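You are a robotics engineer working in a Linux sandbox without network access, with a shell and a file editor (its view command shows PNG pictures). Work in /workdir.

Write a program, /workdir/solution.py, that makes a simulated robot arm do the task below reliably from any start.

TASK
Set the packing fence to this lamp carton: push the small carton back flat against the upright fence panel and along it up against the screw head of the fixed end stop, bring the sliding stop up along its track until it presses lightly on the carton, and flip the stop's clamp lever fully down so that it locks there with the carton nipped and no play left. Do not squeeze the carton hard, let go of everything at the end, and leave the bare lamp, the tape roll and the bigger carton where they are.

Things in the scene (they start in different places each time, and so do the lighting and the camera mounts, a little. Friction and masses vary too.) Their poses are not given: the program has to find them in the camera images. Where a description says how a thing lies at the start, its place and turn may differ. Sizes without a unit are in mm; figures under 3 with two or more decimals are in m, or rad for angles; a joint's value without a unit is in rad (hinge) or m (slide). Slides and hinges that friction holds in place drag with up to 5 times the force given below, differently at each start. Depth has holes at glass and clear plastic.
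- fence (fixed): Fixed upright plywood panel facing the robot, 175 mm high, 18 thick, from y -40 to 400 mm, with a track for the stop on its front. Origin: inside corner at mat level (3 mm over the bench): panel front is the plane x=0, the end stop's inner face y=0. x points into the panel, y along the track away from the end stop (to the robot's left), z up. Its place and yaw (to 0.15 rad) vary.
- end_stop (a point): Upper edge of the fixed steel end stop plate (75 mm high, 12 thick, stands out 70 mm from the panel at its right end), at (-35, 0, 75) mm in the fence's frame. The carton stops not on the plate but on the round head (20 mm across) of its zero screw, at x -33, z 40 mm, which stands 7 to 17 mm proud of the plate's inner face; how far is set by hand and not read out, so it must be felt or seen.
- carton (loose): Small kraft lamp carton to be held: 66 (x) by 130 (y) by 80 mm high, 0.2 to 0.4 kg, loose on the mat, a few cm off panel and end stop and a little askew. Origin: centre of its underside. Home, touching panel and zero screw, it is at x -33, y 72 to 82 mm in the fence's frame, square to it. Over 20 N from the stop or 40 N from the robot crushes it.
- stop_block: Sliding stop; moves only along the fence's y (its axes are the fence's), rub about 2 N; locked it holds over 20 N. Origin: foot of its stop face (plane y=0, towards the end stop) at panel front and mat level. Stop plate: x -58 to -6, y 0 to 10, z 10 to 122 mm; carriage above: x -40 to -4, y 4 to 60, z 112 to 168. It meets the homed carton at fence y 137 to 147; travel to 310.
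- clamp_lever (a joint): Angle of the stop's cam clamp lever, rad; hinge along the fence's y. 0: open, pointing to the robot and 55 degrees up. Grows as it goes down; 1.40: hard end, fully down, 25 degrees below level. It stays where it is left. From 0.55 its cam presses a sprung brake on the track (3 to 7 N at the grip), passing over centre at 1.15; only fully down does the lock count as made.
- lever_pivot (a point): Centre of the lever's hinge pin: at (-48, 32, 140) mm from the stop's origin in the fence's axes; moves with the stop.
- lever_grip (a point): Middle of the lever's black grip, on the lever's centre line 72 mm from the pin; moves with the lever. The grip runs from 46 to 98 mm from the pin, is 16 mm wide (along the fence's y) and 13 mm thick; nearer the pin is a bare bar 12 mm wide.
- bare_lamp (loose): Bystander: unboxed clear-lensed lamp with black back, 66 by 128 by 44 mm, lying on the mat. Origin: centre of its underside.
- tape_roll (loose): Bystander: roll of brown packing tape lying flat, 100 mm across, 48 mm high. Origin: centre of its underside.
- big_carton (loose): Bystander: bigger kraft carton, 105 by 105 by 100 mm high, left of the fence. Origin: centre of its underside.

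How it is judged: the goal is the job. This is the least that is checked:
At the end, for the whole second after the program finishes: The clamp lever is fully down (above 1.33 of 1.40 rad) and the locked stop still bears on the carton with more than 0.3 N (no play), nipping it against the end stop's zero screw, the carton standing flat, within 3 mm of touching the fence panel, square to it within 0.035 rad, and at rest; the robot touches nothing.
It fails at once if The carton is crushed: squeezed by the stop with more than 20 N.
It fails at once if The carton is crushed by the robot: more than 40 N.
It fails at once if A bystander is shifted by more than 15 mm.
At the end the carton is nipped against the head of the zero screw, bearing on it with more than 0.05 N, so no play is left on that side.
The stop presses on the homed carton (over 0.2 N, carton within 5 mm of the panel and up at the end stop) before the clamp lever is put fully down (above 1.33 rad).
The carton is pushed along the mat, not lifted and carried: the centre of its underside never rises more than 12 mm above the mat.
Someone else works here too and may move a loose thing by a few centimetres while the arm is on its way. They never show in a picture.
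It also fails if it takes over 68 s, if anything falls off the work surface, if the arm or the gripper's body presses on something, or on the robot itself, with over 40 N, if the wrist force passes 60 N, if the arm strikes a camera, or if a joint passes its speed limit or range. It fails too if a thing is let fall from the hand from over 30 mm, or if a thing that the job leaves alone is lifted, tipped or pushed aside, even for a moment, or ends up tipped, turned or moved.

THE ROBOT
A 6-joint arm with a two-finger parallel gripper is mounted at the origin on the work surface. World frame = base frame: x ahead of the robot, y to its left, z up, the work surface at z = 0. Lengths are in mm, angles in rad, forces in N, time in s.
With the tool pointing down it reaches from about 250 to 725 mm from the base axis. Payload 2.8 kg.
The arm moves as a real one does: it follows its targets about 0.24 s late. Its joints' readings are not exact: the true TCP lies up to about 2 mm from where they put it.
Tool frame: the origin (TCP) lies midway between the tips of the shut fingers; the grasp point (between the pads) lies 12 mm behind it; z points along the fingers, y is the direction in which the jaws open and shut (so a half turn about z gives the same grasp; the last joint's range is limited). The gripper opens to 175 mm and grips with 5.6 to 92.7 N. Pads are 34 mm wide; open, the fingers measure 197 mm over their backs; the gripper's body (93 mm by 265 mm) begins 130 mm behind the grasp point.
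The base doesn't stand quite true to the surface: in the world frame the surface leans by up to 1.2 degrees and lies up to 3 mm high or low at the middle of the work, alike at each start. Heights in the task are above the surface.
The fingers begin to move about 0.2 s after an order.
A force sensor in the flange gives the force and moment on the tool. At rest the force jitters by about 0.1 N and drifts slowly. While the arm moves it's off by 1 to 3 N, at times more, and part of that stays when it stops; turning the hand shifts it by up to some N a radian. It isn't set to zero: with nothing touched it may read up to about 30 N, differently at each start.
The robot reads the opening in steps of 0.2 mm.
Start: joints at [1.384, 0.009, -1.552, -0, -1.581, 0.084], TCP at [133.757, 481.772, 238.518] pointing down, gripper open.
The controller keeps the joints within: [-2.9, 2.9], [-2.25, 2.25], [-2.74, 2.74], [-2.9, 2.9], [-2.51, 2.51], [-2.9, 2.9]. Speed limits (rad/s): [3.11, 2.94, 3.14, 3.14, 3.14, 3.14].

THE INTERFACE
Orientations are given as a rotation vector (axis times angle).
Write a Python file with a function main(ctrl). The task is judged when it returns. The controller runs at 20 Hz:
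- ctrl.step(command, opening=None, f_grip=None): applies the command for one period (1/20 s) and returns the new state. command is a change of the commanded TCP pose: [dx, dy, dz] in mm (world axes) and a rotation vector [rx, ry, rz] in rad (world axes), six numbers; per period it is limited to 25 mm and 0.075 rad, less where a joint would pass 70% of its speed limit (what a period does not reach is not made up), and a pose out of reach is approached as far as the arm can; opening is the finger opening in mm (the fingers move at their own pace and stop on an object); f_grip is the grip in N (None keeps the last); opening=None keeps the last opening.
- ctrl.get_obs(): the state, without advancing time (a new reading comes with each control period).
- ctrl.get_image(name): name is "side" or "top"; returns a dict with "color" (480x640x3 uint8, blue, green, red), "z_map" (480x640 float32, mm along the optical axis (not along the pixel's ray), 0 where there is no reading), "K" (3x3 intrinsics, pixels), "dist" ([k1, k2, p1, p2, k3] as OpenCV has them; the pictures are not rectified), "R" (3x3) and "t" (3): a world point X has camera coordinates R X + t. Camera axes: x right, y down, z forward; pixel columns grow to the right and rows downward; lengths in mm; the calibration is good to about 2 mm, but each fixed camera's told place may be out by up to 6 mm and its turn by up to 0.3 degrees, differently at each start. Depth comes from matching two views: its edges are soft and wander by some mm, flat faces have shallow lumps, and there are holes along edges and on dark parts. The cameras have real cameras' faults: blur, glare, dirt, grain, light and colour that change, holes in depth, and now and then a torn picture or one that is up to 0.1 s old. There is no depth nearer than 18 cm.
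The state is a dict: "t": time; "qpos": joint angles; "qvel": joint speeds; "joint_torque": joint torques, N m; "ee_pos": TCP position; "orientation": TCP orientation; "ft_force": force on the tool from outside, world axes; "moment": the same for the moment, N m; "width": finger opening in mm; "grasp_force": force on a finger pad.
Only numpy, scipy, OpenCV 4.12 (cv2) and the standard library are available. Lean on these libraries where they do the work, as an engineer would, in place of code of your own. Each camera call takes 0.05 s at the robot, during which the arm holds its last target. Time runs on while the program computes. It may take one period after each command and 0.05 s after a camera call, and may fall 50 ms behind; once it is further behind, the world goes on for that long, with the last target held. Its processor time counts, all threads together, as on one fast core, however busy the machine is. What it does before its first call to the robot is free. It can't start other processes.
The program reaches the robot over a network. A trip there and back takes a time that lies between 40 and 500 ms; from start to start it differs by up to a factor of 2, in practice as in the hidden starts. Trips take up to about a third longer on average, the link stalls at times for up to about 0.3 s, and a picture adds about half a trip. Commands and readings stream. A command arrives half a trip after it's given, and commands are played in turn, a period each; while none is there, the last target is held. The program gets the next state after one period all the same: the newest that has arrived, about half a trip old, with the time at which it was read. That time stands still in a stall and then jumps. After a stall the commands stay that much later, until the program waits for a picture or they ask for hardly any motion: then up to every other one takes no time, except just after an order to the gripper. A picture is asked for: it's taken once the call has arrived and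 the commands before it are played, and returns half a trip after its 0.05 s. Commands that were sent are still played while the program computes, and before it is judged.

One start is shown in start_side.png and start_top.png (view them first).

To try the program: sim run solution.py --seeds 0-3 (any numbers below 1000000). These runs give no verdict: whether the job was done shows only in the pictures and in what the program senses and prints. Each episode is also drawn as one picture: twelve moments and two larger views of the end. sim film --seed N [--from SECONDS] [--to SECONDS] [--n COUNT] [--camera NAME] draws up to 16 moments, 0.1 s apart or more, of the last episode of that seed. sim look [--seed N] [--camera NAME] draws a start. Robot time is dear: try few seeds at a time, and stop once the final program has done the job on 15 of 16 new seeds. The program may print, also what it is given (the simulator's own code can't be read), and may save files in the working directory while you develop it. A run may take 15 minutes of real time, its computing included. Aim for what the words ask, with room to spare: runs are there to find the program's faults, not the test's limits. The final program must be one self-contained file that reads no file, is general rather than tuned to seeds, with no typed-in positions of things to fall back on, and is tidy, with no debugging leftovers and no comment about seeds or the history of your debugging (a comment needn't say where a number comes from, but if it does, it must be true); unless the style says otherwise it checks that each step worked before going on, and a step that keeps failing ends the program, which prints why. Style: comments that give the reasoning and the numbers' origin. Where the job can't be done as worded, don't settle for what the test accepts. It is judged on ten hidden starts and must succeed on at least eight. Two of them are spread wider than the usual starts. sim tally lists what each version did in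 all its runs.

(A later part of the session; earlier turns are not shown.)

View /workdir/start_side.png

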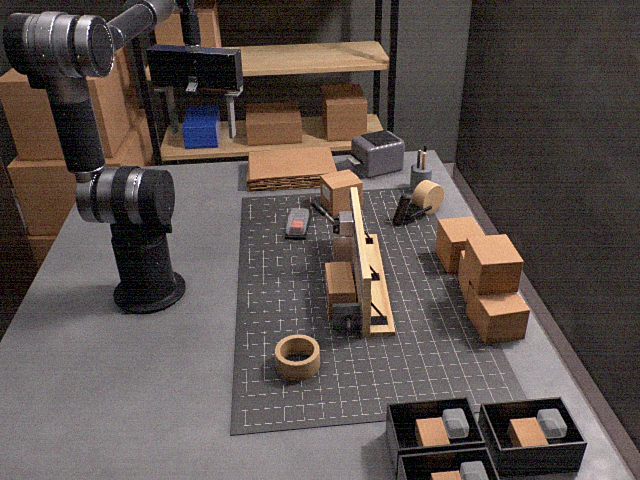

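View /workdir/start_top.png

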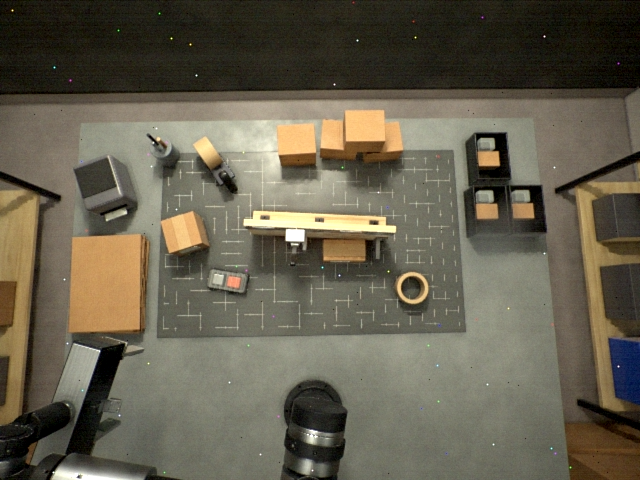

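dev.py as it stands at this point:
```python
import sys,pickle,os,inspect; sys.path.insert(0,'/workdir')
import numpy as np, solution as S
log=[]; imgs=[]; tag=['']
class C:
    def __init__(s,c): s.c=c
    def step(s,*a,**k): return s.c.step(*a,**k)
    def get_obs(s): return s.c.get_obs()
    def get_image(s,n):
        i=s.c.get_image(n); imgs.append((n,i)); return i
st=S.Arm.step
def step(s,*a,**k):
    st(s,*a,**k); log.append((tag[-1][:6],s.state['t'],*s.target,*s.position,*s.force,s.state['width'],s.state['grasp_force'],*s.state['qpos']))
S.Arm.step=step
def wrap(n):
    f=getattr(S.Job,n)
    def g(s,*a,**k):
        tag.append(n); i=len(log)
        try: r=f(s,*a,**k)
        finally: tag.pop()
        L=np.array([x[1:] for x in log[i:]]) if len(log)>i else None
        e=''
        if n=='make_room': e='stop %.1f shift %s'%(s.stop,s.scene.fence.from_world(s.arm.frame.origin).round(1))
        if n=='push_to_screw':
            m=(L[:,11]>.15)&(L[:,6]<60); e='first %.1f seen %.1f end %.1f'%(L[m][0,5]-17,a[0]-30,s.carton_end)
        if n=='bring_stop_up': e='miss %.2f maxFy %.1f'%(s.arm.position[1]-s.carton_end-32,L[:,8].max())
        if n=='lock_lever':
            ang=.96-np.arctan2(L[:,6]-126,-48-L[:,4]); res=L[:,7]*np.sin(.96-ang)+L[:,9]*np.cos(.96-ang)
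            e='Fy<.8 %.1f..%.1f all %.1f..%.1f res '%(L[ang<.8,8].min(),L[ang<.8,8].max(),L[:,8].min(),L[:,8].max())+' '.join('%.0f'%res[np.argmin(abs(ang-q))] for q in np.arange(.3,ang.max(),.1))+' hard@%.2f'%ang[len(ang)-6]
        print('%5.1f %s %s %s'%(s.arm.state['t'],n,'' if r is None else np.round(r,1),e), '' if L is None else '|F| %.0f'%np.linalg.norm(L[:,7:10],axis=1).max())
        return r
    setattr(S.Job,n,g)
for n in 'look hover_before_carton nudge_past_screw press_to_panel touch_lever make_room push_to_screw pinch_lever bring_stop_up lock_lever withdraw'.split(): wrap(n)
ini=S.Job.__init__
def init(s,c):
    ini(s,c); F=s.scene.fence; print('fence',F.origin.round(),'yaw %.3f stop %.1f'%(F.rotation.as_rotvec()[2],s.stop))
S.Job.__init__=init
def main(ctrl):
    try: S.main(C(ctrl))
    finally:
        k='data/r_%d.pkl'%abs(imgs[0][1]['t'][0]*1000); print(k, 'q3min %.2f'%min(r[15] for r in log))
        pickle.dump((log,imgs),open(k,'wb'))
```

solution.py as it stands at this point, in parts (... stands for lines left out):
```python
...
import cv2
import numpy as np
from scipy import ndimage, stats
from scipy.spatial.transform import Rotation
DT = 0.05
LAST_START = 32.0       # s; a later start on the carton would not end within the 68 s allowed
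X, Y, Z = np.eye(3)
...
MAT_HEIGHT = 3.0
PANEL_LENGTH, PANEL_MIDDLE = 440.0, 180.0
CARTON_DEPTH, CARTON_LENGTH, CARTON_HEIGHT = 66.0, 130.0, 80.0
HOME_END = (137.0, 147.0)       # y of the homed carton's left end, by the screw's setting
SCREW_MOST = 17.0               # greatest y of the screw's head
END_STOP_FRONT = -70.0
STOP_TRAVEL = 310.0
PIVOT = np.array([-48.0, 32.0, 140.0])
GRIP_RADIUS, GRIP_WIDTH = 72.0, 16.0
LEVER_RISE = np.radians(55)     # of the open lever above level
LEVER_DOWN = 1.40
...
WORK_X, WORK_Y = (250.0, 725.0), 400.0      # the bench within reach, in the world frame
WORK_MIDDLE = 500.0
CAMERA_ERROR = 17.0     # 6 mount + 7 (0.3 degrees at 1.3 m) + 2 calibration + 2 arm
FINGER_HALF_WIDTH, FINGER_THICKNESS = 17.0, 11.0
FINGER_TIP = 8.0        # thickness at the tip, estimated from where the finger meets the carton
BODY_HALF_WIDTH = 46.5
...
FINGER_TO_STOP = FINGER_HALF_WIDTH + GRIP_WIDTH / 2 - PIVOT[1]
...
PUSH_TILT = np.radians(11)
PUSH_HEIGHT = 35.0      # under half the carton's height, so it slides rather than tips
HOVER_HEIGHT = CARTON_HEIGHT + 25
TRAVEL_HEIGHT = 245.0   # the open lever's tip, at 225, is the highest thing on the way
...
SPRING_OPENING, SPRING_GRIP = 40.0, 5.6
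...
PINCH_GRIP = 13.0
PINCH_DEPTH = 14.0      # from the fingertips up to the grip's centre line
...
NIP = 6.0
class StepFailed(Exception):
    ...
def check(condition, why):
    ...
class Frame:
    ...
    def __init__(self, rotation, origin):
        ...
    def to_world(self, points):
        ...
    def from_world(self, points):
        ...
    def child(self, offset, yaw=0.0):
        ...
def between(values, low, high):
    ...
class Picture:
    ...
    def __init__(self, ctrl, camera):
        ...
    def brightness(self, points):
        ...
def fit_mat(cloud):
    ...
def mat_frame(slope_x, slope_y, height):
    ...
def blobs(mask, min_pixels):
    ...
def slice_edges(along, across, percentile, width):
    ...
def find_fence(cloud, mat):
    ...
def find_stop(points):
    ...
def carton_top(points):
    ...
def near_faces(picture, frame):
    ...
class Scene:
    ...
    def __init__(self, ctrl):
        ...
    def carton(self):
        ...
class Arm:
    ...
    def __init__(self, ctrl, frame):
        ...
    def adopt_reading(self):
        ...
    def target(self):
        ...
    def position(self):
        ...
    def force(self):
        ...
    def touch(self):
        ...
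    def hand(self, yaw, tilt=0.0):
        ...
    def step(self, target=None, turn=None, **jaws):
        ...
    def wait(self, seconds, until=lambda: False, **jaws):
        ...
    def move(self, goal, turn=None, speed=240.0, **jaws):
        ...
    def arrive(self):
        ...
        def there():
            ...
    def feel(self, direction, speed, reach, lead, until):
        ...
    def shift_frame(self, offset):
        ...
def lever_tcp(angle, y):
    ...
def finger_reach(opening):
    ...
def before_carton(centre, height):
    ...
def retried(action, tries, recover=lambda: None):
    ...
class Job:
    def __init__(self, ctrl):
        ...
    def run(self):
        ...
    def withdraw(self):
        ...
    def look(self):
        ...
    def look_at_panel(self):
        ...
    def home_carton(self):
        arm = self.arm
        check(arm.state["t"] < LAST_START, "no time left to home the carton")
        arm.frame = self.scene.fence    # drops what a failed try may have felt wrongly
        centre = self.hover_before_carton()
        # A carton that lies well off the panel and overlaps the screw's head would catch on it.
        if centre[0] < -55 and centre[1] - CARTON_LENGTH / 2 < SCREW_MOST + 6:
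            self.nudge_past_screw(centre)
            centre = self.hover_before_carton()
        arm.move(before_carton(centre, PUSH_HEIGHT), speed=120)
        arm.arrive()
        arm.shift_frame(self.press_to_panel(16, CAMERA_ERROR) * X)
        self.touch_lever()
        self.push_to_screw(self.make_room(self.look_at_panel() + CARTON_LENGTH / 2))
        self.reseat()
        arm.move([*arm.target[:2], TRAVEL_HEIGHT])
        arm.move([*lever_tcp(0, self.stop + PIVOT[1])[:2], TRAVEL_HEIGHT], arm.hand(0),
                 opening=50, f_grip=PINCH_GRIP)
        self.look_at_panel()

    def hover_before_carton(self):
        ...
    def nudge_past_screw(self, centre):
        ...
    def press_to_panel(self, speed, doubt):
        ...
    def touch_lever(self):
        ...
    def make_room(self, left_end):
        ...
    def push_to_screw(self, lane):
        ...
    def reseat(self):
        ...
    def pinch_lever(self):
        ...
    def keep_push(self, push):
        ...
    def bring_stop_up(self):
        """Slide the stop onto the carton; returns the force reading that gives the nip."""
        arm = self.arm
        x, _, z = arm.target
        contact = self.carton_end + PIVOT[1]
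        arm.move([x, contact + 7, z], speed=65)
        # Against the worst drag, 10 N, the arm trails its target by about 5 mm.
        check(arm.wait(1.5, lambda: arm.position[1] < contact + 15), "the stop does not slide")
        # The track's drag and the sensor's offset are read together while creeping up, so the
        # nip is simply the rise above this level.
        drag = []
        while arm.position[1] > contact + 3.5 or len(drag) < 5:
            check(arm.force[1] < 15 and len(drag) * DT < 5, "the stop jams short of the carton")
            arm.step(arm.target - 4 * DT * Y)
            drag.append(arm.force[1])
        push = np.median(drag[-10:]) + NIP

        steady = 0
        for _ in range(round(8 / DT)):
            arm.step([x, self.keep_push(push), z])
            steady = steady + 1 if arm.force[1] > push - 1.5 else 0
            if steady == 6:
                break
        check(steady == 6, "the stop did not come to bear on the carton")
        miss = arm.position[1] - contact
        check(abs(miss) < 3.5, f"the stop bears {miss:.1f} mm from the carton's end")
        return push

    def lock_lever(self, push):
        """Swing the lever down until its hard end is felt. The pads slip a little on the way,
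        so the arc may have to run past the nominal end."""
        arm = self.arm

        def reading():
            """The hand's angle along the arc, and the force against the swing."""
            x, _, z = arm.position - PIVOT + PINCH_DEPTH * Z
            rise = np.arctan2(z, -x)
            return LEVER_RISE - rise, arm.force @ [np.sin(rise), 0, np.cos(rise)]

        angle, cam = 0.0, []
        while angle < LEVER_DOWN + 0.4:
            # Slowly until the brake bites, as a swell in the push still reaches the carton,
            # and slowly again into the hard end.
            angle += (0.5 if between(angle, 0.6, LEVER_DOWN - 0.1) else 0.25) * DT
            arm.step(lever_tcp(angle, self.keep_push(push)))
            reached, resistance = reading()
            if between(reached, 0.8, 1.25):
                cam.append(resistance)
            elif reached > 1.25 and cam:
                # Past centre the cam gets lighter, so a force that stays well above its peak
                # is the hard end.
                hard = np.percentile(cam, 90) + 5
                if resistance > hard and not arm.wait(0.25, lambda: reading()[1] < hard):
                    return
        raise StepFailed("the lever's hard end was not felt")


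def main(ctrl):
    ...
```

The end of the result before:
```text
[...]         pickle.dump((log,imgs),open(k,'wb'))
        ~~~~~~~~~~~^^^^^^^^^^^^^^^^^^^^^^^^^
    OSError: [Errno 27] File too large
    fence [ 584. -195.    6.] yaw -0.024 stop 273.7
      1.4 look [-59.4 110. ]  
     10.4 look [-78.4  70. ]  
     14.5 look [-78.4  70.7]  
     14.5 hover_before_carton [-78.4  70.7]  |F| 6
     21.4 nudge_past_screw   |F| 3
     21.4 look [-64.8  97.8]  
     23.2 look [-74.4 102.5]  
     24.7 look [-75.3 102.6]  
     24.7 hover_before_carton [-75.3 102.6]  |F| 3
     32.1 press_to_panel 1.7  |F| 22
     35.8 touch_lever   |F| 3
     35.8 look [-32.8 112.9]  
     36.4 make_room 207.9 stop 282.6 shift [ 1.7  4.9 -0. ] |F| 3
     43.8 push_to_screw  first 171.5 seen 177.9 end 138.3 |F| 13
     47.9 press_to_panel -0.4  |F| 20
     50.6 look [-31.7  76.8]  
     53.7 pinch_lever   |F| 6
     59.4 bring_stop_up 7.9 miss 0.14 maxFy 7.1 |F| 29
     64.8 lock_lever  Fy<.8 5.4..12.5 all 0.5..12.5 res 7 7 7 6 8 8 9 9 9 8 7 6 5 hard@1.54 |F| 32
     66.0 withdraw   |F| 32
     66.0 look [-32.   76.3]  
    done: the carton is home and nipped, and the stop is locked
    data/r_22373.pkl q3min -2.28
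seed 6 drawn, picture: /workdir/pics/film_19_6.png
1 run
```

```bash
cd /workdir; python3 - <<'E'
s=open('solution.py').read()
def rep(a,b):
    global s
    assert s.count(a)==1,a
    s=s.replace(a,b)
rep("""        self.touch_lever()
""","""        self.touch_lever()
""")
rep("""        self.reseat()
""","""        self.reseat()
        print(f"carton homed from ({centre[0]:.0f}, {centre[1]:.0f}); "
              f"its end is felt at y = {self.carton_end:.1f}")
""")
rep("""        return push
""","""        print(f"stop bears {miss:.1f} mm from there, pushed with {push:.1f} N including its drag")
        return push
""")
rep("""reading()[1] < hard):
""","""reading()[1] < hard):
                    print(f"lever's hard end felt with the hand at {reached:.2f} rad; the push "
                          f"stayed within {min(pushes):.1f} to {max(pushes):.1f} N until braked")
""")
rep("angle, cam = 0.0, []","angle, pushes, cam = 0.0, [], []")
rep("""            if between(reached, 0.8, 1.25):
                cam.append(resistance)
            elif reached > 1.25 and cam:
""","""            if reached < 0.8:
                pushes.append(arm.force[1])
            elif reached < 1.25:
                cam.append(resistance)
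            elif cam:
""")
open('solution.py','w').write(s)
E
cat solution.py; awk 'length>100' solution.py
```

```text
"""Set the packing fence to a lamp carton.

The top camera finds fence, stop and carton, but its mount may be out by more than a
centimetre at the bench, so touch corrects it as the job goes on:

1. Push the carton back against the panel; the contact fixes the fence's x.
2. Touch the lever from the side, which fixes the fence's y, and push the stop back if the
   fingers need more room beside the carton.
3. Push the carton along to the zero screw, then press it flat again: friction would wedge a
   skewed carton between stop and screw rather than let the stop square it.
4. Pinch the lever, slide the stop up until it presses lightly, and swing the lever down with
   that pressure kept on, so that the lock holds the nip.

Lengths are in mm, forces in N, angles in rad, and positions in the fence's frame unless a
comment says otherwise. Sizes of the things and the gripper are from the task sheet.
"""

import cv2
import numpy as np
from scipy import ndimage, stats
from scipy.spatial.transform import Rotation

DT = 0.05
LAST_START = 32.0       # s; a later start on the carton would not end within the 68 s allowed
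X, Y, Z = np.eye(3)

# The things.
MAT_HEIGHT = 3.0
PANEL_LENGTH, PANEL_MIDDLE = 440.0, 180.0
CARTON_DEPTH, CARTON_LENGTH, CARTON_HEIGHT = 66.0, 130.0, 80.0
HOME_END = (137.0, 147.0)       # y of the homed carton's left end, by the screw's setting
SCREW_MOST = 17.0               # greatest y of the screw's head
END_STOP_FRONT = -70.0
STOP_TRAVEL = 310.0
PIVOT = np.array([-48.0, 32.0, 140.0])
GRIP_RADIUS, GRIP_WIDTH = 72.0, 16.0
LEVER_RISE = np.radians(55)     # of the open lever above level
LEVER_DOWN = 1.40

# The robot and its cameras.
WORK_X, WORK_Y = (250.0, 725.0), 400.0      # the bench within reach, in the world frame
WORK_MIDDLE = 500.0
CAMERA_ERROR = 17.0     # 6 mount + 7 (0.3 degrees at 1.3 m) + 2 calibration + 2 arm
FINGER_HALF_WIDTH, FINGER_THICKNESS = 17.0, 11.0
FINGER_TIP = 8.0        # thickness at the tip, estimated from where the finger meets the carton
BODY_HALF_WIDTH = 46.5
# From the TCP to the stop's face, in y, when the fingers' edge lies on the lever's right side.
FINGER_TO_STOP = FINGER_HALF_WIDTH + GRIP_WIDTH / 2 - PIVOT[1]

# Pushing is done with the jaws across the fence, so that the body's narrow side faces the
# lever, and with the hand leaning back, so that the tip leads and the body clears the panel.
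PUSH_TILT = np.radians(11)
PUSH_HEIGHT = 35.0      # under half the carton's height, so it slides rather than tips
HOVER_HEIGHT = CARTON_HEIGHT + 25
TRAVEL_HEIGHT = 245.0   # the open lever's tip, at 225, is the highest thing on the way
# Half open at the weakest grip, the front finger yields at a measured 16 N. That limits the
# force on the carton towards the panel, where the arm itself is stiff (measured: 10 N/mm).
SPRING_OPENING, SPRING_GRIP = 40.0, 5.6
# The pinch must turn the cam (up to 7 N) by friction, yet let the lever swivel in the pads.
PINCH_GRIP = 13.0
PINCH_DEPTH = 14.0      # from the fingertips up to the grip's centre line
# The nip has to beat the carton's drag on the mat (up to about 3 N) to load the screw, and
# stay well under the crushing 20 N when joint friction adds a measured 5 N during the swing.
NIP = 6.0


class StepFailed(Exception):
    """A step's check did not pass; the message says why."""


def check(condition, why):
    if not condition:
        raise StepFailed(why)


class Frame:
    """A rigid frame, given by its rotation and origin in the world."""

    def __init__(self, rotation, origin):
        self.rotation = rotation
        self.axes = rotation.as_matrix()
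        self.origin = np.asarray(origin, float)

    def to_world(self, points):
        return np.asarray(points) @ self.axes.T + self.origin

    def from_world(self, points):
        return (np.asarray(points) - self.origin) @ self.axes

    def child(self, offset, yaw=0.0):
        return Frame(self.rotation * Rotation.from_euler("z", yaw), self.to_world(offset))


# ---------------------------------------------------------------------------------- seeing

def between(values, low, high):
    return (values > low) & (values < high)


class Picture:
    """The median of three shots, which drops a torn one and calms the depth noise."""

    def __init__(self, ctrl, camera):
        shots = [ctrl.get_image(camera) for _ in range(3)]
        self.K, self.dist, self.R, self.t = (shots[0][key] for key in ("K", "dist", "R", "t"))
        self.grey = np.median([cv2.cvtColor(shot["color"], cv2.COLOR_BGR2GRAY)
                               for shot in shots], axis=0)
        depth = np.median([shot["z_map"] for shot in shots], axis=0)
        depth[depth == 0] = np.nan
        rows, cols = depth.shape
        pixels = np.dstack(np.meshgrid(np.arange(cols), np.arange(rows))).astype(np.float32)
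        rays = cv2.undistortPoints(pixels.reshape(-1, 1, 2), self.K, self.dist)
        local = np.dstack([rays.reshape(rows, cols, 2) * depth[..., None], depth])
        self.cloud = (local - self.t) @ self.R      # world point per pixel, NaN at holes

    def brightness(self, points):
        """Grey level where these world points appear."""
        pixels = cv2.projectPoints(points.reshape(-1, 3), cv2.Rodrigues(self.R)[0], self.t,
                                   self.K, self.dist)[0][:, 0]
        values = ndimage.map_coordinates(self.grey, pixels.T[::-1], order=1, mode="nearest")
        return values.reshape(points.shape[:-1])


def fit_mat(cloud):
    """The mat's plane as (slope in x, slope in y, height at the middle of the work)."""
    points = cloud.reshape(-1, 3)
    points = points[between(points[:, 0], *WORK_X) & (abs(points[:, 1]) < WORK_Y)
                    & (abs(points[:, 2]) < 25)]
    check(len(points) > 2000, "the mat is not in view")
    terms = np.c_[points[:, 0] - WORK_MIDDLE, points[:, 1], np.ones(len(points))]
    keep = np.ones(len(points), bool)
    for _ in range(5):      # sheds the feet of things standing on the mat
        plane = np.linalg.lstsq(terms[keep], points[keep, 2], rcond=None)[0]
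        misfit = points[:, 2] - terms @ plane
        keep = abs(misfit) < 2.2 * misfit[keep].std()
    return plane


def mat_frame(slope_x, slope_y, height):
    return Frame(Rotation.from_rotvec([slope_y, -slope_x, 0]), [WORK_MIDDLE, 0, height])


def blobs(mask, min_pixels):
    """Masks of the connected regions, the largest first."""
    labels, _ = ndimage.label(mask)
    sizes = np.bincount(labels.ravel())[1:]
    return [labels == i + 1 for i in np.argsort(-sizes) if sizes[i] >= min_pixels]


def slice_edges(along, across, percentile, width):
    """Points (along, across) on an outline: one percentile of each slice, ends left out."""
    index = np.floor(along / width)
    return np.array([(along[index == i].mean(), np.percentile(across[index == i], percentile))
                     for i in np.unique(index)[1:-1]])


def find_fence(cloud, mat):
    """The fence's origin and yaw on the mat, from the panel's top in the top camera."""
    points = mat.from_world(cloud)
    tall = between(points[..., 2], 150, 195)        # about the panel's 175 mm
    for blob in blobs(ndimage.binary_closing(tall), 400):
        panel = points[blob & tall]
        if (abs(np.ptp(panel[:, 1]) - PANEL_LENGTH) < 50 and np.ptp(panel[:, 0]) < 200
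                and between(mat.to_world(panel.mean(axis=0))[0], *WORK_X)):
            break
    else:
        raise StepFailed("no fence panel in the top picture")
    # The far side of the top is free of the carriage. Its 85th percentile lies about 14 mm
    # behind the front of the 18 mm panel.
    top = panel[panel[:, 2] > 163]
    edge = slice_edges(top[:, 1], top[:, 0], 85, 10)
    slope, x_edge = stats.theilslopes(edge[:, 1], edge[:, 0], method="joint")[:2]
    yaw = -np.arctan(slope)
    line = Frame(Rotation.from_euler("z", yaw), [x_edge, 0, 0])
    middle = np.percentile(line.from_world(panel)[:, 1], [1, 99]).mean()
    return line.to_world([-14, middle - PANEL_MIDDLE, 0]), yaw


def find_stop(points):
    """The stop's y, from the top of its carriage, whose middle is level with the pivot."""
    x, y, z = points.reshape(-1, 3).T
    carriage = y[between(x, -36, -14) & between(z, 150, 185) & between(y, 100, 390)]
    check(len(carriage) > 60, "no sliding stop in the top picture")
    return np.median(carriage) - PIVOT[1]


def carton_top(points):
    """(x, y) of the points on the carton's top face."""
    x, y, z = np.moveaxis(points, -1, 0)
    level = (abs(z - CARTON_HEIGHT) < 12) & between(x, -220, -6) & between(y, 0, STOP_TRAVEL)
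    # Opening removes the thin bands where upright faces pass through the carton's height.
    found = blobs(ndimage.binary_opening(ndimage.binary_closing(level), np.ones((7, 7))), 250)
    check(found, "no carton in front of the fence")
    return points[found[0] & level][:, :2]


def near_faces(picture, frame):
    """x of the carton's front face and y of its right end: the edges the side camera sees."""
    top = carton_top(frame.from_world(picture.cloud))
    front = np.median(slice_edges(top[:, 1], top[:, 0], 0, 10)[:, 1])
    rough = np.median(slice_edges(top[:, 0], top[:, 1], 0, 8)[:, 1])
    # Depth smears the right end into the end stop, so that edge is taken from brightness, in
    # 1 mm steps along the carton's middle: the end face is darker than the top. The top must
    # stay bright for 25 mm, which the end stop's 12 mm wide top does not.
    ys = rough + np.arange(-25, 60)
    grid = np.meshgrid(front + CARTON_DEPTH / 2 + np.arange(-18, 19, 2), ys, CARTON_HEIGHT)
    profile = np.log(picture.brightness(frame.to_world(np.concatenate(grid, axis=2))).mean(1) + 5)
    steps = np.arange(5, len(ys) - 25)
    rise = [profile[i + 3:i + 25].min() - profile[i - 5:i - 2].mean() for i in steps]
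    check(max(rise) > 0.05, "the carton's end does not show")
    near = steps[np.argmax(rise)] + np.arange(-4, 5)
    return np.array([front, ys[near[np.argmax(np.gradient(profile)[near])]]])


class Scene:
    """Surveys the bench, then follows the carton with the side camera, whose view the arm
    does not block."""

    def __init__(self, ctrl):
        self.ctrl = ctrl
        top, side = Picture(ctrl, "top"), Picture(ctrl, "side")
        top_plane, side_plane = fit_mat(top.cloud), fit_mat(side.cloud)
        pose = find_fence(top.cloud, mat_frame(*top_plane))
        # Each camera's points are levelled on the mat as that camera sees it. For the arm the
        # nominal height (good to 3 mm) is better than either camera's (6 mm and more).
        self.fence = mat_frame(*(top_plane + side_plane)[:2] / 2, MAT_HEIGHT).child(*pose)
        self.side_frame = mat_frame(*side_plane).child(*pose)
        points = mat_frame(*top_plane).child(*pose).from_world(top.cloud)
        self.stop = find_stop(points)
        # Seeing the carton in both cameras ties the side camera to the top one.
        self.side_offset = carton_top(points).mean(axis=0) - near_faces(side, self.side_frame)

    def carton(self):
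        """(x, y) of the carton's centre now."""
        return near_faces(Picture(self.ctrl, "side"), self.side_frame) + self.side_offset


# ---------------------------------------------------------------------------------- moving

class Arm:
    """Keeps the commanded pose and gives moves and readings in the fence's frame."""

    def __init__(self, ctrl, frame):
        self.ctrl, self.frame = ctrl, frame
        self.state = ctrl.get_obs()
        self.force_zero = np.array(self.state["ft_force"])
        self.adopt_reading()

    def adopt_reading(self):
        self.world_target = np.array(self.state["ee_pos"])
        self.turn = Rotation.from_rotvec(self.state["orientation"])

    @property
    def target(self):
        return self.frame.from_world(self.world_target)

    @property
    def position(self):
        return self.frame.from_world(self.state["ee_pos"])

    @property
    def force(self):
        return (self.state["ft_force"] - self.force_zero) @ self.frame.axes

    @property
    def touch(self):
        """Force on a finger, free of the wrist sensor's drift. With nothing gripped the pad
        reading was measured to be half of it."""
        return 2 * self.state["grasp_force"]

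    def hand(self, yaw, tilt=0.0):
        """Fingers down and leaning towards the panel by tilt; yaw 0 has the jaws along y."""
        return self.frame.rotation * Rotation.from_euler("xzy", [np.pi, yaw, -tilt])

    def step(self, target=None, turn=None, **jaws):
        goal = self.world_target if target is None else self.frame.to_world(target)
        turn = self.turn if turn is None else turn
        change = np.r_[goal - self.world_target, (turn * self.turn.inv()).as_rotvec()]
        self.state = self.ctrl.step(change, **jaws)
        self.world_target, self.turn = goal, turn

    def wait(self, seconds, until=lambda: False, **jaws):
        """Hold still; returns whether the condition came true in time."""
        for _ in range(round(seconds / DT)):
            self.step(**jaws)
            if until():
                return True
        return False

    def move(self, goal, turn=None, speed=240.0, **jaws):
        """Straight, eased move. Easing peaks at 1.5 times the mean speed, which at 240 mm/s
        and 0.9 rad/s stays under the limits per period, so no command is cut short."""
        start, start_turn = self.target, self.turn
        way = np.asarray(goal, float) - start
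        swing = np.zeros(3) if turn is None else (turn * start_turn.inv()).as_rotvec()
        seconds = max(np.linalg.norm(way) / speed, np.linalg.norm(swing) / 0.9, 0.25)
        for share in np.linspace(0, 1, int(seconds / DT) + 2)[1:]:
            share = share * share * (3 - 2 * share)
            self.step(start + share * way, Rotation.from_rotvec(share * swing) * start_turn,
                      **jaws)

    def arrive(self):
        """Wait for the arm to catch up in free air, and zero the force sensor there."""
        def there():
            return np.linalg.norm(self.position - self.target) < 1.5

        if not self.wait(1.5, there):
            # Near the base a joint's speed can clip commands, which are then not made up.
            check(self.touch < 1, "the fingers met something on the way")
            goal, turn = self.target, self.turn
            self.adopt_reading()
            self.move(goal, turn, speed=80)
            check(self.wait(1.5, there), "the arm did not reach its target")
        readings = []
        for _ in range(4):
            self.step()
            readings.append(self.state["ft_force"])
        self.force_zero = np.mean(readings, axis=0)

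    def feel(self, direction, speed, reach, lead, until):
        """Advance until the condition holds; returns False after going reach without it.

        The target never leads the last reading by more than lead, which bounds the contact
        force however late the readings come."""
        start = self.position
        for _ in range(round((2 * reach / speed + 2) / DT)):
            if until():
                return True
            if (self.position - start) @ direction > reach:
                break
            room = lead - (self.target - self.position) @ direction
            self.step(self.target + direction * np.clip(room, 0, speed * DT))
        return False

    def shift_frame(self, offset):
        self.frame = self.frame.child(offset)


# --------------------------------------------------------------------------------- the job

def lever_tcp(angle, y):
    """TCP for holding the lever's grip at this angle."""
    rise = LEVER_RISE - angle
    return np.array([PIVOT[0] - GRIP_RADIUS * np.cos(rise), y,
                     PIVOT[2] + GRIP_RADIUS * np.sin(rise) - PINCH_DEPTH])


def finger_reach(opening):
    """How far the front finger's back lies ahead of the TCP in the pushing pose."""
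    return opening / 2 * np.cos(PUSH_TILT) + FINGER_TIP


def before_carton(centre, height):
    """TCP clear of the carton's front face; 8 mm beyond the camera's error allows for skew."""
    front = centre[0] - CARTON_DEPTH / 2
    return [front - finger_reach(SPRING_OPENING) - CAMERA_ERROR - 8, centre[1], height]


def retried(action, tries, recover=lambda: None):
    """Run a step, recovering between tries; the last failure is passed on."""
    for left in range(tries - 1, -1, -1):
        try:
            return action()
        except StepFailed as failure:
            if not left:
                raise
            print(f"trying again: {failure}")
            recover()


class Job:
    def __init__(self, ctrl):
        self.scene = retried(lambda: Scene(ctrl), 3)
        self.arm = Arm(ctrl, self.scene.fence)
        self.stop = self.scene.stop     # y of the stop's face
        self.carton_end = None          # y of the homed carton's left end
        self.pinching = False

    def run(self):
        self.arm.move([*self.arm.target[:2], max(self.arm.target[2], TRAVEL_HEIGHT)])
        retried(self.home_carton, 3, self.withdraw)
        retried(self.pinch_lever, 2, self.withdraw)
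        self.lock_lever(self.bring_stop_up())
        self.withdraw()
        self.look_at_panel()
        check(self.arm.touch < 0.2, "the fingers still touch something")

    def withdraw(self):
        """Let go and rise clear of everything."""
        arm = self.arm
        if self.pinching:
            arm.wait(1.5, lambda: arm.state["width"] > 36, opening=40)
            self.pinching = False
        else:
            arm.move(arm.position - 12 * X)     # rising in contact would drag the carton up
        arm.move([*arm.target[:2], TRAVEL_HEIGHT])

    def look(self):
        return retried(self.scene.carton, 3)

    def look_at_panel(self):
        """The y of a carton that should be on the panel. The picture's x is good to about 8 mm,
        so this only catches a carton that was moved; that it lies flat is felt."""
        x, y = self.look()
        off = -CARTON_DEPTH / 2 - x
        check(abs(off) < 13, f"the carton is seen {off:.0f} mm off the panel")
        return y

    def home_carton(self):
        arm = self.arm
        check(arm.state["t"] < LAST_START, "no time left to home the carton")
        arm.frame = self.scene.fence    # drops what a failed try may have felt wrongly
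        centre = self.hover_before_carton()
        # A carton that lies well off the panel and overlaps the screw's head would catch on it.
        if centre[0] < -55 and centre[1] - CARTON_LENGTH / 2 < SCREW_MOST + 6:
            self.nudge_past_screw(centre)
            centre = self.hover_before_carton()
        arm.move(before_carton(centre, PUSH_HEIGHT), speed=120)
        arm.arrive()
        arm.shift_frame(self.press_to_panel(16, CAMERA_ERROR) * X)
        self.touch_lever()
        self.push_to_screw(self.make_room(self.look_at_panel() + CARTON_LENGTH / 2))
        self.reseat()
        print(f"carton homed from ({centre[0]:.0f}, {centre[1]:.0f}); "
              f"its end is felt at y = {self.carton_end:.1f}")
        arm.move([*arm.target[:2], TRAVEL_HEIGHT])
        arm.move([*lever_tcp(0, self.stop + PIVOT[1])[:2], TRAVEL_HEIGHT], arm.hand(0),
                 opening=50, f_grip=PINCH_GRIP)
        self.look_at_panel()

    def hover_before_carton(self):
        """Hover before the carton's front face and return its centre. It may be moved while
        the arm is on its way, so it has to be seen in the same place on arrival."""
        arm = self.arm
        centre = self.look()
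        arm.move(before_carton(centre, arm.target[2]), arm.hand(np.pi / 2, PUSH_TILT),
                 opening=SPRING_OPENING, f_grip=SPRING_GRIP)
        for _ in range(3):
            arm.move(before_carton(centre, HOVER_HEIGHT))
            arm.arrive()
            earlier, centre = centre, self.look()
            if np.linalg.norm(centre - earlier) < 10:
                return centre
        raise StepFailed("the carton does not stay in one place")

    def nudge_past_screw(self, centre):
        """Push the carton left by the part of its right end that sticks out past the end stop."""
        arm = self.arm
        x = min(centre[0] - CARTON_DEPTH / 2, END_STOP_FRONT - CAMERA_ERROR - FINGER_THICKNESS)
        lane = centre[1] - CARTON_LENGTH / 2 - CAMERA_ERROR - 8 - FINGER_HALF_WIDTH
        arm.move([x, lane, HOVER_HEIGHT], opening=0, f_grip=40)
        arm.move([x, lane, PUSH_HEIGHT + 10], speed=120)
        arm.arrive()
        # The goal allows for the camera's error and for the carton turning as it goes.
        goal = SCREW_MOST + CAMERA_ERROR + 12 - FINGER_HALF_WIDTH
        blocked = arm.feel(Y, 25, goal - 9 - lane, 9, lambda: arm.touch > 8)
        arm.wait(0.4)
        arm.move(arm.position - 10 * Y)
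        arm.move([*arm.target[:2], HOVER_HEIGHT])
        check(not blocked, "the carton cannot be pushed clear of the zero screw")

    def press_to_panel(self, speed, doubt):
        """Push the carton until it stands fast; returns the x felt for the panel, which has to
        be within doubt."""
        arm = self.arm
        seated = -CARTON_DEPTH - finger_reach(SPRING_OPENING)
        # 8 N is over twice the carton's drag; the lead is half of the finger's 20 mm of yield.
        met = arm.feel(X, speed, seated + doubt - arm.position[0], 10, lambda: arm.touch > 8)
        check(met, "the carton did not come up against the panel")
        panel = arm.position[0] + finger_reach(arm.state["width"]) + CARTON_DEPTH
        arm.move([seated + panel - 10, *arm.target[1:]], speed=60)
        arm.wait(1.0, lambda: arm.touch < 0.2)
        check(abs(panel) < doubt, f"the panel was felt {panel:.0f} mm from where it should be")
        return panel

    def touch_lever(self):
        """Meet the side of the lever's grip with the shut fingers, and correct the frame's y."""
        arm = self.arm
        # With the tips here the leaning fingers cross the middle of the open lever's grip.
        x, z = -82, 170
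        expected = self.stop - FINGER_TO_STOP
        arm.move([x, arm.target[1], z], opening=0, f_grip=40)
        arm.move([x, expected - CAMERA_ERROR - 5, z])
        arm.arrive()
        # The stop gives way at about 2 N, so a third of that counts as contact.
        met = arm.feel(Y, 25, 2 * CAMERA_ERROR + 10, 10, lambda: arm.touch > 0.6)
        check(met, "the lever is not where it was seen")
        arm.shift_frame((arm.position[1] - expected) * Y)
        self.stop = arm.target[1] + FINGER_TO_STOP      # the overshoot takes the stop along

    def make_room(self, left_end):
        """Push the stop back as far as the hand needs, and return the y at which the shut
        fingers can go down: 13 mm from the carton, with the body 7 mm from the lever."""
        arm = self.arm
        lane = left_end + 13 + FINGER_HALF_WIDTH
        needed = lane + BODY_HALF_WIDTH + 7 + GRIP_WIDTH / 2 - PIVOT[1]
        check(needed < STOP_TRAVEL - 5, "no room between carton and stop")
        if needed > self.stop:
            arm.move(arm.target + (needed - self.stop) * Y, speed=60)
        arm.wait(1.0, lambda: arm.position[1] > arm.target[1] - 1.5)
        self.stop = arm.position[1] + FINGER_TO_STOP
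        check(self.stop > needed - 5, "the stop did not slide back")
        return lane

    def push_to_screw(self, lane):
        """Push on the carton's left end, just outboard of its middle so that the leading end
        keeps to the panel."""
        arm = self.arm
        arm.move([arm.target[0], lane, arm.target[2]], speed=120)
        x, z = -CARTON_DEPTH / 2 - 3, PUSH_HEIGHT + 10
        arm.move([x, lane, z], speed=140)
        arm.arrive()
        slow_from = HOME_END[1] + FINGER_HALF_WIDTH + 6
        if lane > slow_from:
            arm.move([x, slow_from, z], speed=30)
        # Sideways the arm gives about 5 N/mm (measured), so 3 mm of lead is about 15 N.
        met = arm.feel(-Y, 6, arm.position[1] - slow_from + 24, 3, lambda: arm.touch > 7)
        self.carton_end = arm.position[1] - FINGER_HALF_WIDTH
        arm.move([x, arm.position[1] + 8, z], speed=40)
        check(met, "the carton did not come up against the zero screw")
        check(between(self.carton_end, HOME_END[0] - 8, HOME_END[1] + 8),
              f"the carton stuck with its end at y = {self.carton_end:.0f}")

    def reseat(self):
        """Go round the carton's corner and press it flat once more."""
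        arm = self.arm
        x = -CARTON_DEPTH - finger_reach(SPRING_OPENING) - 10
        arm.move([x, *arm.target[1:]], speed=140)
        arm.move([x, self.carton_end - CARTON_LENGTH / 2, PUSH_HEIGHT], speed=140,
                 opening=SPRING_OPENING, f_grip=SPRING_GRIP)
        arm.arrive()
        self.press_to_panel(8, 2.5)

    def pinch_lever(self):
        arm = self.arm
        hold = lever_tcp(0, self.stop + PIVOT[1])
        arm.move([*hold[:2], arm.target[2]], opening=50)
        arm.move(hold, speed=120)
        arm.arrive()
        self.pinching = True
        arm.wait(1.5, lambda: arm.state["width"] < GRIP_WIDTH + 1, opening=0, f_grip=PINCH_GRIP)
        arm.wait(0.15)
        check(abs(arm.state["width"] - GRIP_WIDTH) < 3, "the lever is not between the pads")

    def keep_push(self, push):
        """The next target y for pressing with this force. With the arm's 3 to 5 N/mm and
        0.4 s of delay, 0.35 mm/s per N is about the highest gain that does not ring."""
        return self.arm.target[1] + np.clip(0.35 * (self.arm.force[1] - push), -3, 3) * DT

    def bring_stop_up(self):
        """Slide the stop onto the carton; returns the force reading that gives the nip."""
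        arm = self.arm
        x, _, z = arm.target
        contact = self.carton_end + PIVOT[1]
        arm.move([x, contact + 7, z], speed=65)
        # Against the worst drag, 10 N, the arm trails its target by about 5 mm.
        check(arm.wait(1.5, lambda: arm.position[1] < contact + 15), "the stop does not slide")
        # The track's drag and the sensor's offset are read together while creeping up, so the
        # nip is simply the rise above this level.
        drag = []
        while arm.position[1] > contact + 3.5 or len(drag) < 5:
            check(arm.force[1] < 15 and len(drag) * DT < 5, "the stop jams short of the carton")
            arm.step(arm.target - 4 * DT * Y)
            drag.append(arm.force[1])
        push = np.median(drag[-10:]) + NIP

        steady = 0
        for _ in range(round(8 / DT)):
            arm.step([x, self.keep_push(push), z])
            steady = steady + 1 if arm.force[1] > push - 1.5 else 0
            if steady == 6:
                break
        check(steady == 6, "the stop did not come to bear on the carton")
        miss = arm.position[1] - contact
        check(abs(miss) < 3.5, f"the stop bears {miss:.1f} mm from the carton's end")
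        print(f"stop bears {miss:.1f} mm from there, pushed with {push:.1f} N including its drag")
        return push

    def lock_lever(self, push):
        """Swing the lever down until its hard end is felt. The pads slip a little on the way,
        so the arc may have to run past the nominal end."""
        arm = self.arm

        def reading():
            """The hand's angle along the arc, and the force against the swing."""
            x, _, z = arm.position - PIVOT + PINCH_DEPTH * Z
            rise = np.arctan2(z, -x)
            return LEVER_RISE - rise, arm.force @ [np.sin(rise), 0, np.cos(rise)]

        angle, pushes, cam = 0.0, [], []
        while angle < LEVER_DOWN + 0.4:
            # Slowly until the brake bites, as a swell in the push still reaches the carton,
            # and slowly again into the hard end.
            angle += (0.5 if between(angle, 0.6, LEVER_DOWN - 0.1) else 0.25) * DT
            arm.step(lever_tcp(angle, self.keep_push(push)))
            reached, resistance = reading()
            if reached < 0.8:
                pushes.append(arm.force[1])
            elif reached < 1.25:
                cam.append(resistance)
            elif cam:
                # Past centre the cam gets lighter, so a force that stays well above its peak
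                # is the hard end.
                hard = np.percentile(cam, 90) + 5
                if resistance > hard and not arm.wait(0.25, lambda: reading()[1] < hard):
                    print(f"lever's hard end felt with the hand at {reached:.2f} rad; the push "
                          f"stayed within {min(pushes):.1f} to {max(pushes):.1f} N until braked")
                    return
        raise StepFailed("the lever's hard end was not felt")


def main(ctrl):
    job = None
    try:
        job = Job(ctrl)
        job.run()
        print("done: the carton is home and nipped, and the stop is locked")
    except StepFailed as failure:
        print(f"giving up: {failure}")
        if job is not None:
            job.withdraw()
```

```bash
cd /workdir; python3 - <<'E'
s=open('solution.py').read()
def rep(a,b):
    global s
    assert s.count(a)==1,a
    s=s.replace(a,b)
rep("""        if (abs(np.ptp(panel[:, 1]) - PANEL_LENGTH) < 50 and np.ptp(panel[:, 0]) < 200
                and between(mat.to_world(panel.mean(axis=0))[0], *WORK_X)):
""","""        depth, length, _ = np.ptp(panel, axis=0)
        # The work is done before the panel, which may itself stand a little beyond reach.
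        in_reach = between(mat.to_world(panel.mean(axis=0))[0], WORK_X[0], WORK_X[1] + 100)
        if abs(length - PANEL_LENGTH) < 50 and depth < PANEL_LENGTH / 2 and in_reach:
""")
rep("a later start on the carton would not end within the 68 s allowed","a later start on the carton would hardly end in the 68 s allowed")
rep("0.35 mm/s per N is about the highest gain that does not ring.","a gain of 0.35 mm/s per N keeps the overshoot small.")
rep("Fingers down and leaning towards the panel by tilt; yaw 0 has the jaws along y.","Fingers down, pointing towards the panel by tilt; yaw 0 has the jaws along y.")
rep("whose middle is level with the pivot","whose middle has the pivot's y")
open('solution.py','w').write(s)
E
sim run solution.py --seeds 100-107
```

```text
seed 100: ran (43.96 s, 0.07 s of it while the program computed)
  peaks (forces smoothed over 0.04 s; joint_speed as a share of its limit): {'wrist_N': 25.39, 'joint_speed': 0.5}
  printed:
    carton homed from (-46, 112); its end is felt at y = 137.8
    stop bears -0.5 mm from there, pushed with 8.0 N including its drag
    lever's hard end felt with the hand at 1.37 rad; the push stayed within 5.3 to 13.0 N until braked
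    done: the carton is home and nipped, and the stop is locked
seed 101: ran (44.97 s, 0.07 s of it while the program computed)
  peaks (forces smoothed over 0.04 s; joint_speed as a share of its limit): {'wrist_N': 23.72, 'joint_speed': 0.53}
  printed:
    carton homed from (-58, 122); its end is felt at y = 143.0
    stop bears -0.4 mm from there, pushed with 7.5 N including its drag
    lever's hard end felt with the hand at 1.42 rad; the push stayed within 6.1 to 8.1 N until braked
    done: the carton is home and nipped, and the stop is locked
seed 102: ran (46.64 s, 0.15 s of it while the program computed)
  peaks (forces smoothed over 0.04 s; joint_speed as a share of its limit): {'wrist_N': 24.23, 'joint_speed': 0.52}
  printed:
    carton homed from (-53, 120); its end is felt at y = 135.0
    stop bears 0.1 mm from there, pushed with 8.7 N including its drag
    lever's hard end felt with the hand at 1.41 rad; the push stayed within 5.8 to 13.2 N until braked
    done: the carton is home and nipped, and the stop is locked
seed 103: ran (44.99 s, 0.06 s of it while the program computed)
  peaks (forces smoothed over 0.04 s; joint_speed as a share of its limit): {'wrist_N': 19.44, 'joint_speed': 0.42}
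  printed:
    trying again: the carton did not come up against the zero screw
    trying again: the carton did not come up against the zero screw
    giving up: no time left to home the carton
seed 104: ran (47.05 s, 0.26 s of it while the program computed)
  peaks (forces smoothed over 0.04 s; joint_speed as a share of its limit): {'wrist_N': 24.65, 'joint_speed': 0.52}
  printed:
    trying again: the carton's end does not show
    trying again: the carton's end does not show
    trying again: the carton's end does not show
    carton homed from (-59, 110); its end is felt at y = 141.0
    stop bears 0.2 mm from there, pushed with 8.8 N including its drag
    lever's hard end felt with the hand at 1.35 rad; the push stayed within 7.4 to 12.7 N until braked
    done: the carton is home and nipped, and the stop is locked
seed 105: ran (45.38 s, 0.1 s of it while the program computed)
  peaks (forces smoothed over 0.04 s; joint_speed as a share of its limit): {'wrist_N': 26.91, 'joint_speed': 0.53}
  printed:
    carton homed from (-55, 108); its end is felt at y = 136.5
    stop bears 0.3 mm from there, pushed with 8.8 N including its drag
    lever's hard end felt with the hand at 1.47 rad; the push stayed within 5.8 to 14.7 N until braked
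    done: the carton is home and nipped, and the stop is locked
seed 106: ran (44.13 s, 0.08 s of it while the program computed)
  peaks (forces smoothed over 0.04 s; joint_speed as a share of its limit): {'wrist_N': 24.94, 'joint_speed': 0.5}
  printed:
    carton homed from (-59, 100); its end is felt at y = 135.8
    stop bears 0.0 mm from there, pushed with 8.6 N including its drag
    lever's hard end felt with the hand at 1.30 rad; the push stayed within 6.7 to 13.1 N until braked
    done: the carton is home and nipped, and the stop is locked
seed 107: ran (46.5 s, 0.08 s of it while the program computed)
  peaks (forces smoothed over 0.04 s; joint_speed as a share of its limit): {'wrist_N': 24.81, 'joint_speed': 0.53}
  printed:
    carton homed from (-43, 97); its end is felt at y = 136.7
    stop bears -0.5 mm from there, pushed with 8.7 N including its drag
    lever's hard end felt with the hand at 1.54 rad; the push stayed within 7.6 to 10.3 N until braked
    done: the carton is home and nipped, and the stop is locked
seed 100 drawn, picture: /workdir/pics/film_27_100.png
seed 101 drawn, picture: /workdir/pics/film_27_101.png
seed 102 drawn, picture: /workdir/pics/film_27_102.png
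seed 103 drawn, picture: /workdir/pics/film_27_103.png
seed 104 drawn, picture: /workdir/pics/film_27_104.png
seed 105 drawn, picture: /workdir/pics/film_27_105.png
seed 106 drawn, picture: /workdir/pics/film_27_106.png
seed 107 drawn, picture: /workdir/pics/film_27_107.png
8 run
```

```bash
cd /workdir; sed -i 's/pickle.dump((log,imgs)/pickle.dump((log,imgs[:27])/' dev.py; sim run dev.py --seeds 103,104
```

View /workdir/pics/film_27_103.png

```text
seed 103: ran (44.99 s, 0.09 s of it while the program computed)
  peaks (forces smoothed over 0.04 s; joint_speed as a share of its limit): {'wrist_N': 19.51, 'joint_speed': 0.42}
  printed:
    fence [ 537. -129.    4.] yaw 0.120 stop 258.9
      1.6 look [-53.3 109.6]  
      6.0 look [-51.5 108.5]  
      6.0 hover_before_carton [-51.5 108.5]  |F| 4
     11.3 press_to_panel -2.9  |F| 21
     14.4 touch_lever   |F| 4
     14.4 look [-31.8 108.9]  
     15.1 make_room 203.9 stop 266.1 shift [-2.9 -4.1 -0. ] |F| 3
    trying again: the carton did not come up against the zero screw
     24.7 withdraw   |F| 4
     24.7 look [-32.7  69.8]  
     27.2 look [-30.6  69.4]  
     27.2 hover_before_carton [-30.6  69.4]  |F| 4
     31.2 press_to_panel -3.3  |F| 20
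     34.5 touch_lever   |F| 5
     34.5 look [-31.4  70.3]  
     35.0 make_room 165.3 stop 274.5 shift [-3.3 -3.3 -0. ] |F| 2
    trying again: the carton did not come up against the zero screw
     42.9 withdraw   |F| 3
    giving up: no time left to home the carton
     43.6 withdraw   |F| 5
    data/r_3623.pkl q3min -2.39
seed 104: ran (46.05 s, 0.23 s of it while the program computed)
  peaks (forces smoothed over 0.04 s; joint_speed as a share of its limit): {'wrist_N': 24.71, 'joint_speed': 0.52}
  printed:
    trying again: the carton's end does not show
    fence [ 582. -225.    5.] yaw -0.104 stop 250.3
      2.3 look [-60.5 108.1]  
      7.0 look [-60.  108.2]  
      7.0 hover_before_carton [-60.  108.2]  |F| 4
     13.1 press_to_panel 4.2  |F| 21
     16.3 touch_lever   |F| 4
     16.3 look [-32.7 114.9]  
     16.9 make_room 209.9 stop 257.7 shift [ 4.2 -0.5 -0. ] |F| 3
     23.6 push_to_screw  first 176.1 seen 179.9 end 140.7 |F| 14
     27.6 press_to_panel -0.3  |F| 19
    carton homed from (-60, 108); its end is felt at y = 140.7
     30.3 look [-34.3  77.2]  
     33.0 pinch_lever   |F| 4
    stop bears 0.2 mm from there, pushed with 8.9 N including its drag
     38.4 bring_stop_up 8.9 miss 0.18 maxFy 7.9 |F| 23
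    lever's hard end felt with the hand at 1.35 rad; the push stayed within 7.5 to 13.7 N until braked
     43.1 lock_lever  Fy<.8 7.5..13.7 all 3.7..13.7 res 4 5 5 6 8 7 7 7 7 6 6 22 hard@1.35 |F| 26
     44.2 withdraw   |F| 25
     44.2 look [-34.1  77.3]  
    done: the carton is home and nipped, and the stop is locked
    data/r_16565.pkl q3min -2.20
seed 103 drawn, picture: /workdir/pics/film_29_103.png
seed 104 drawn, picture: /workdir/pics/film_29_104.png
2 run
```

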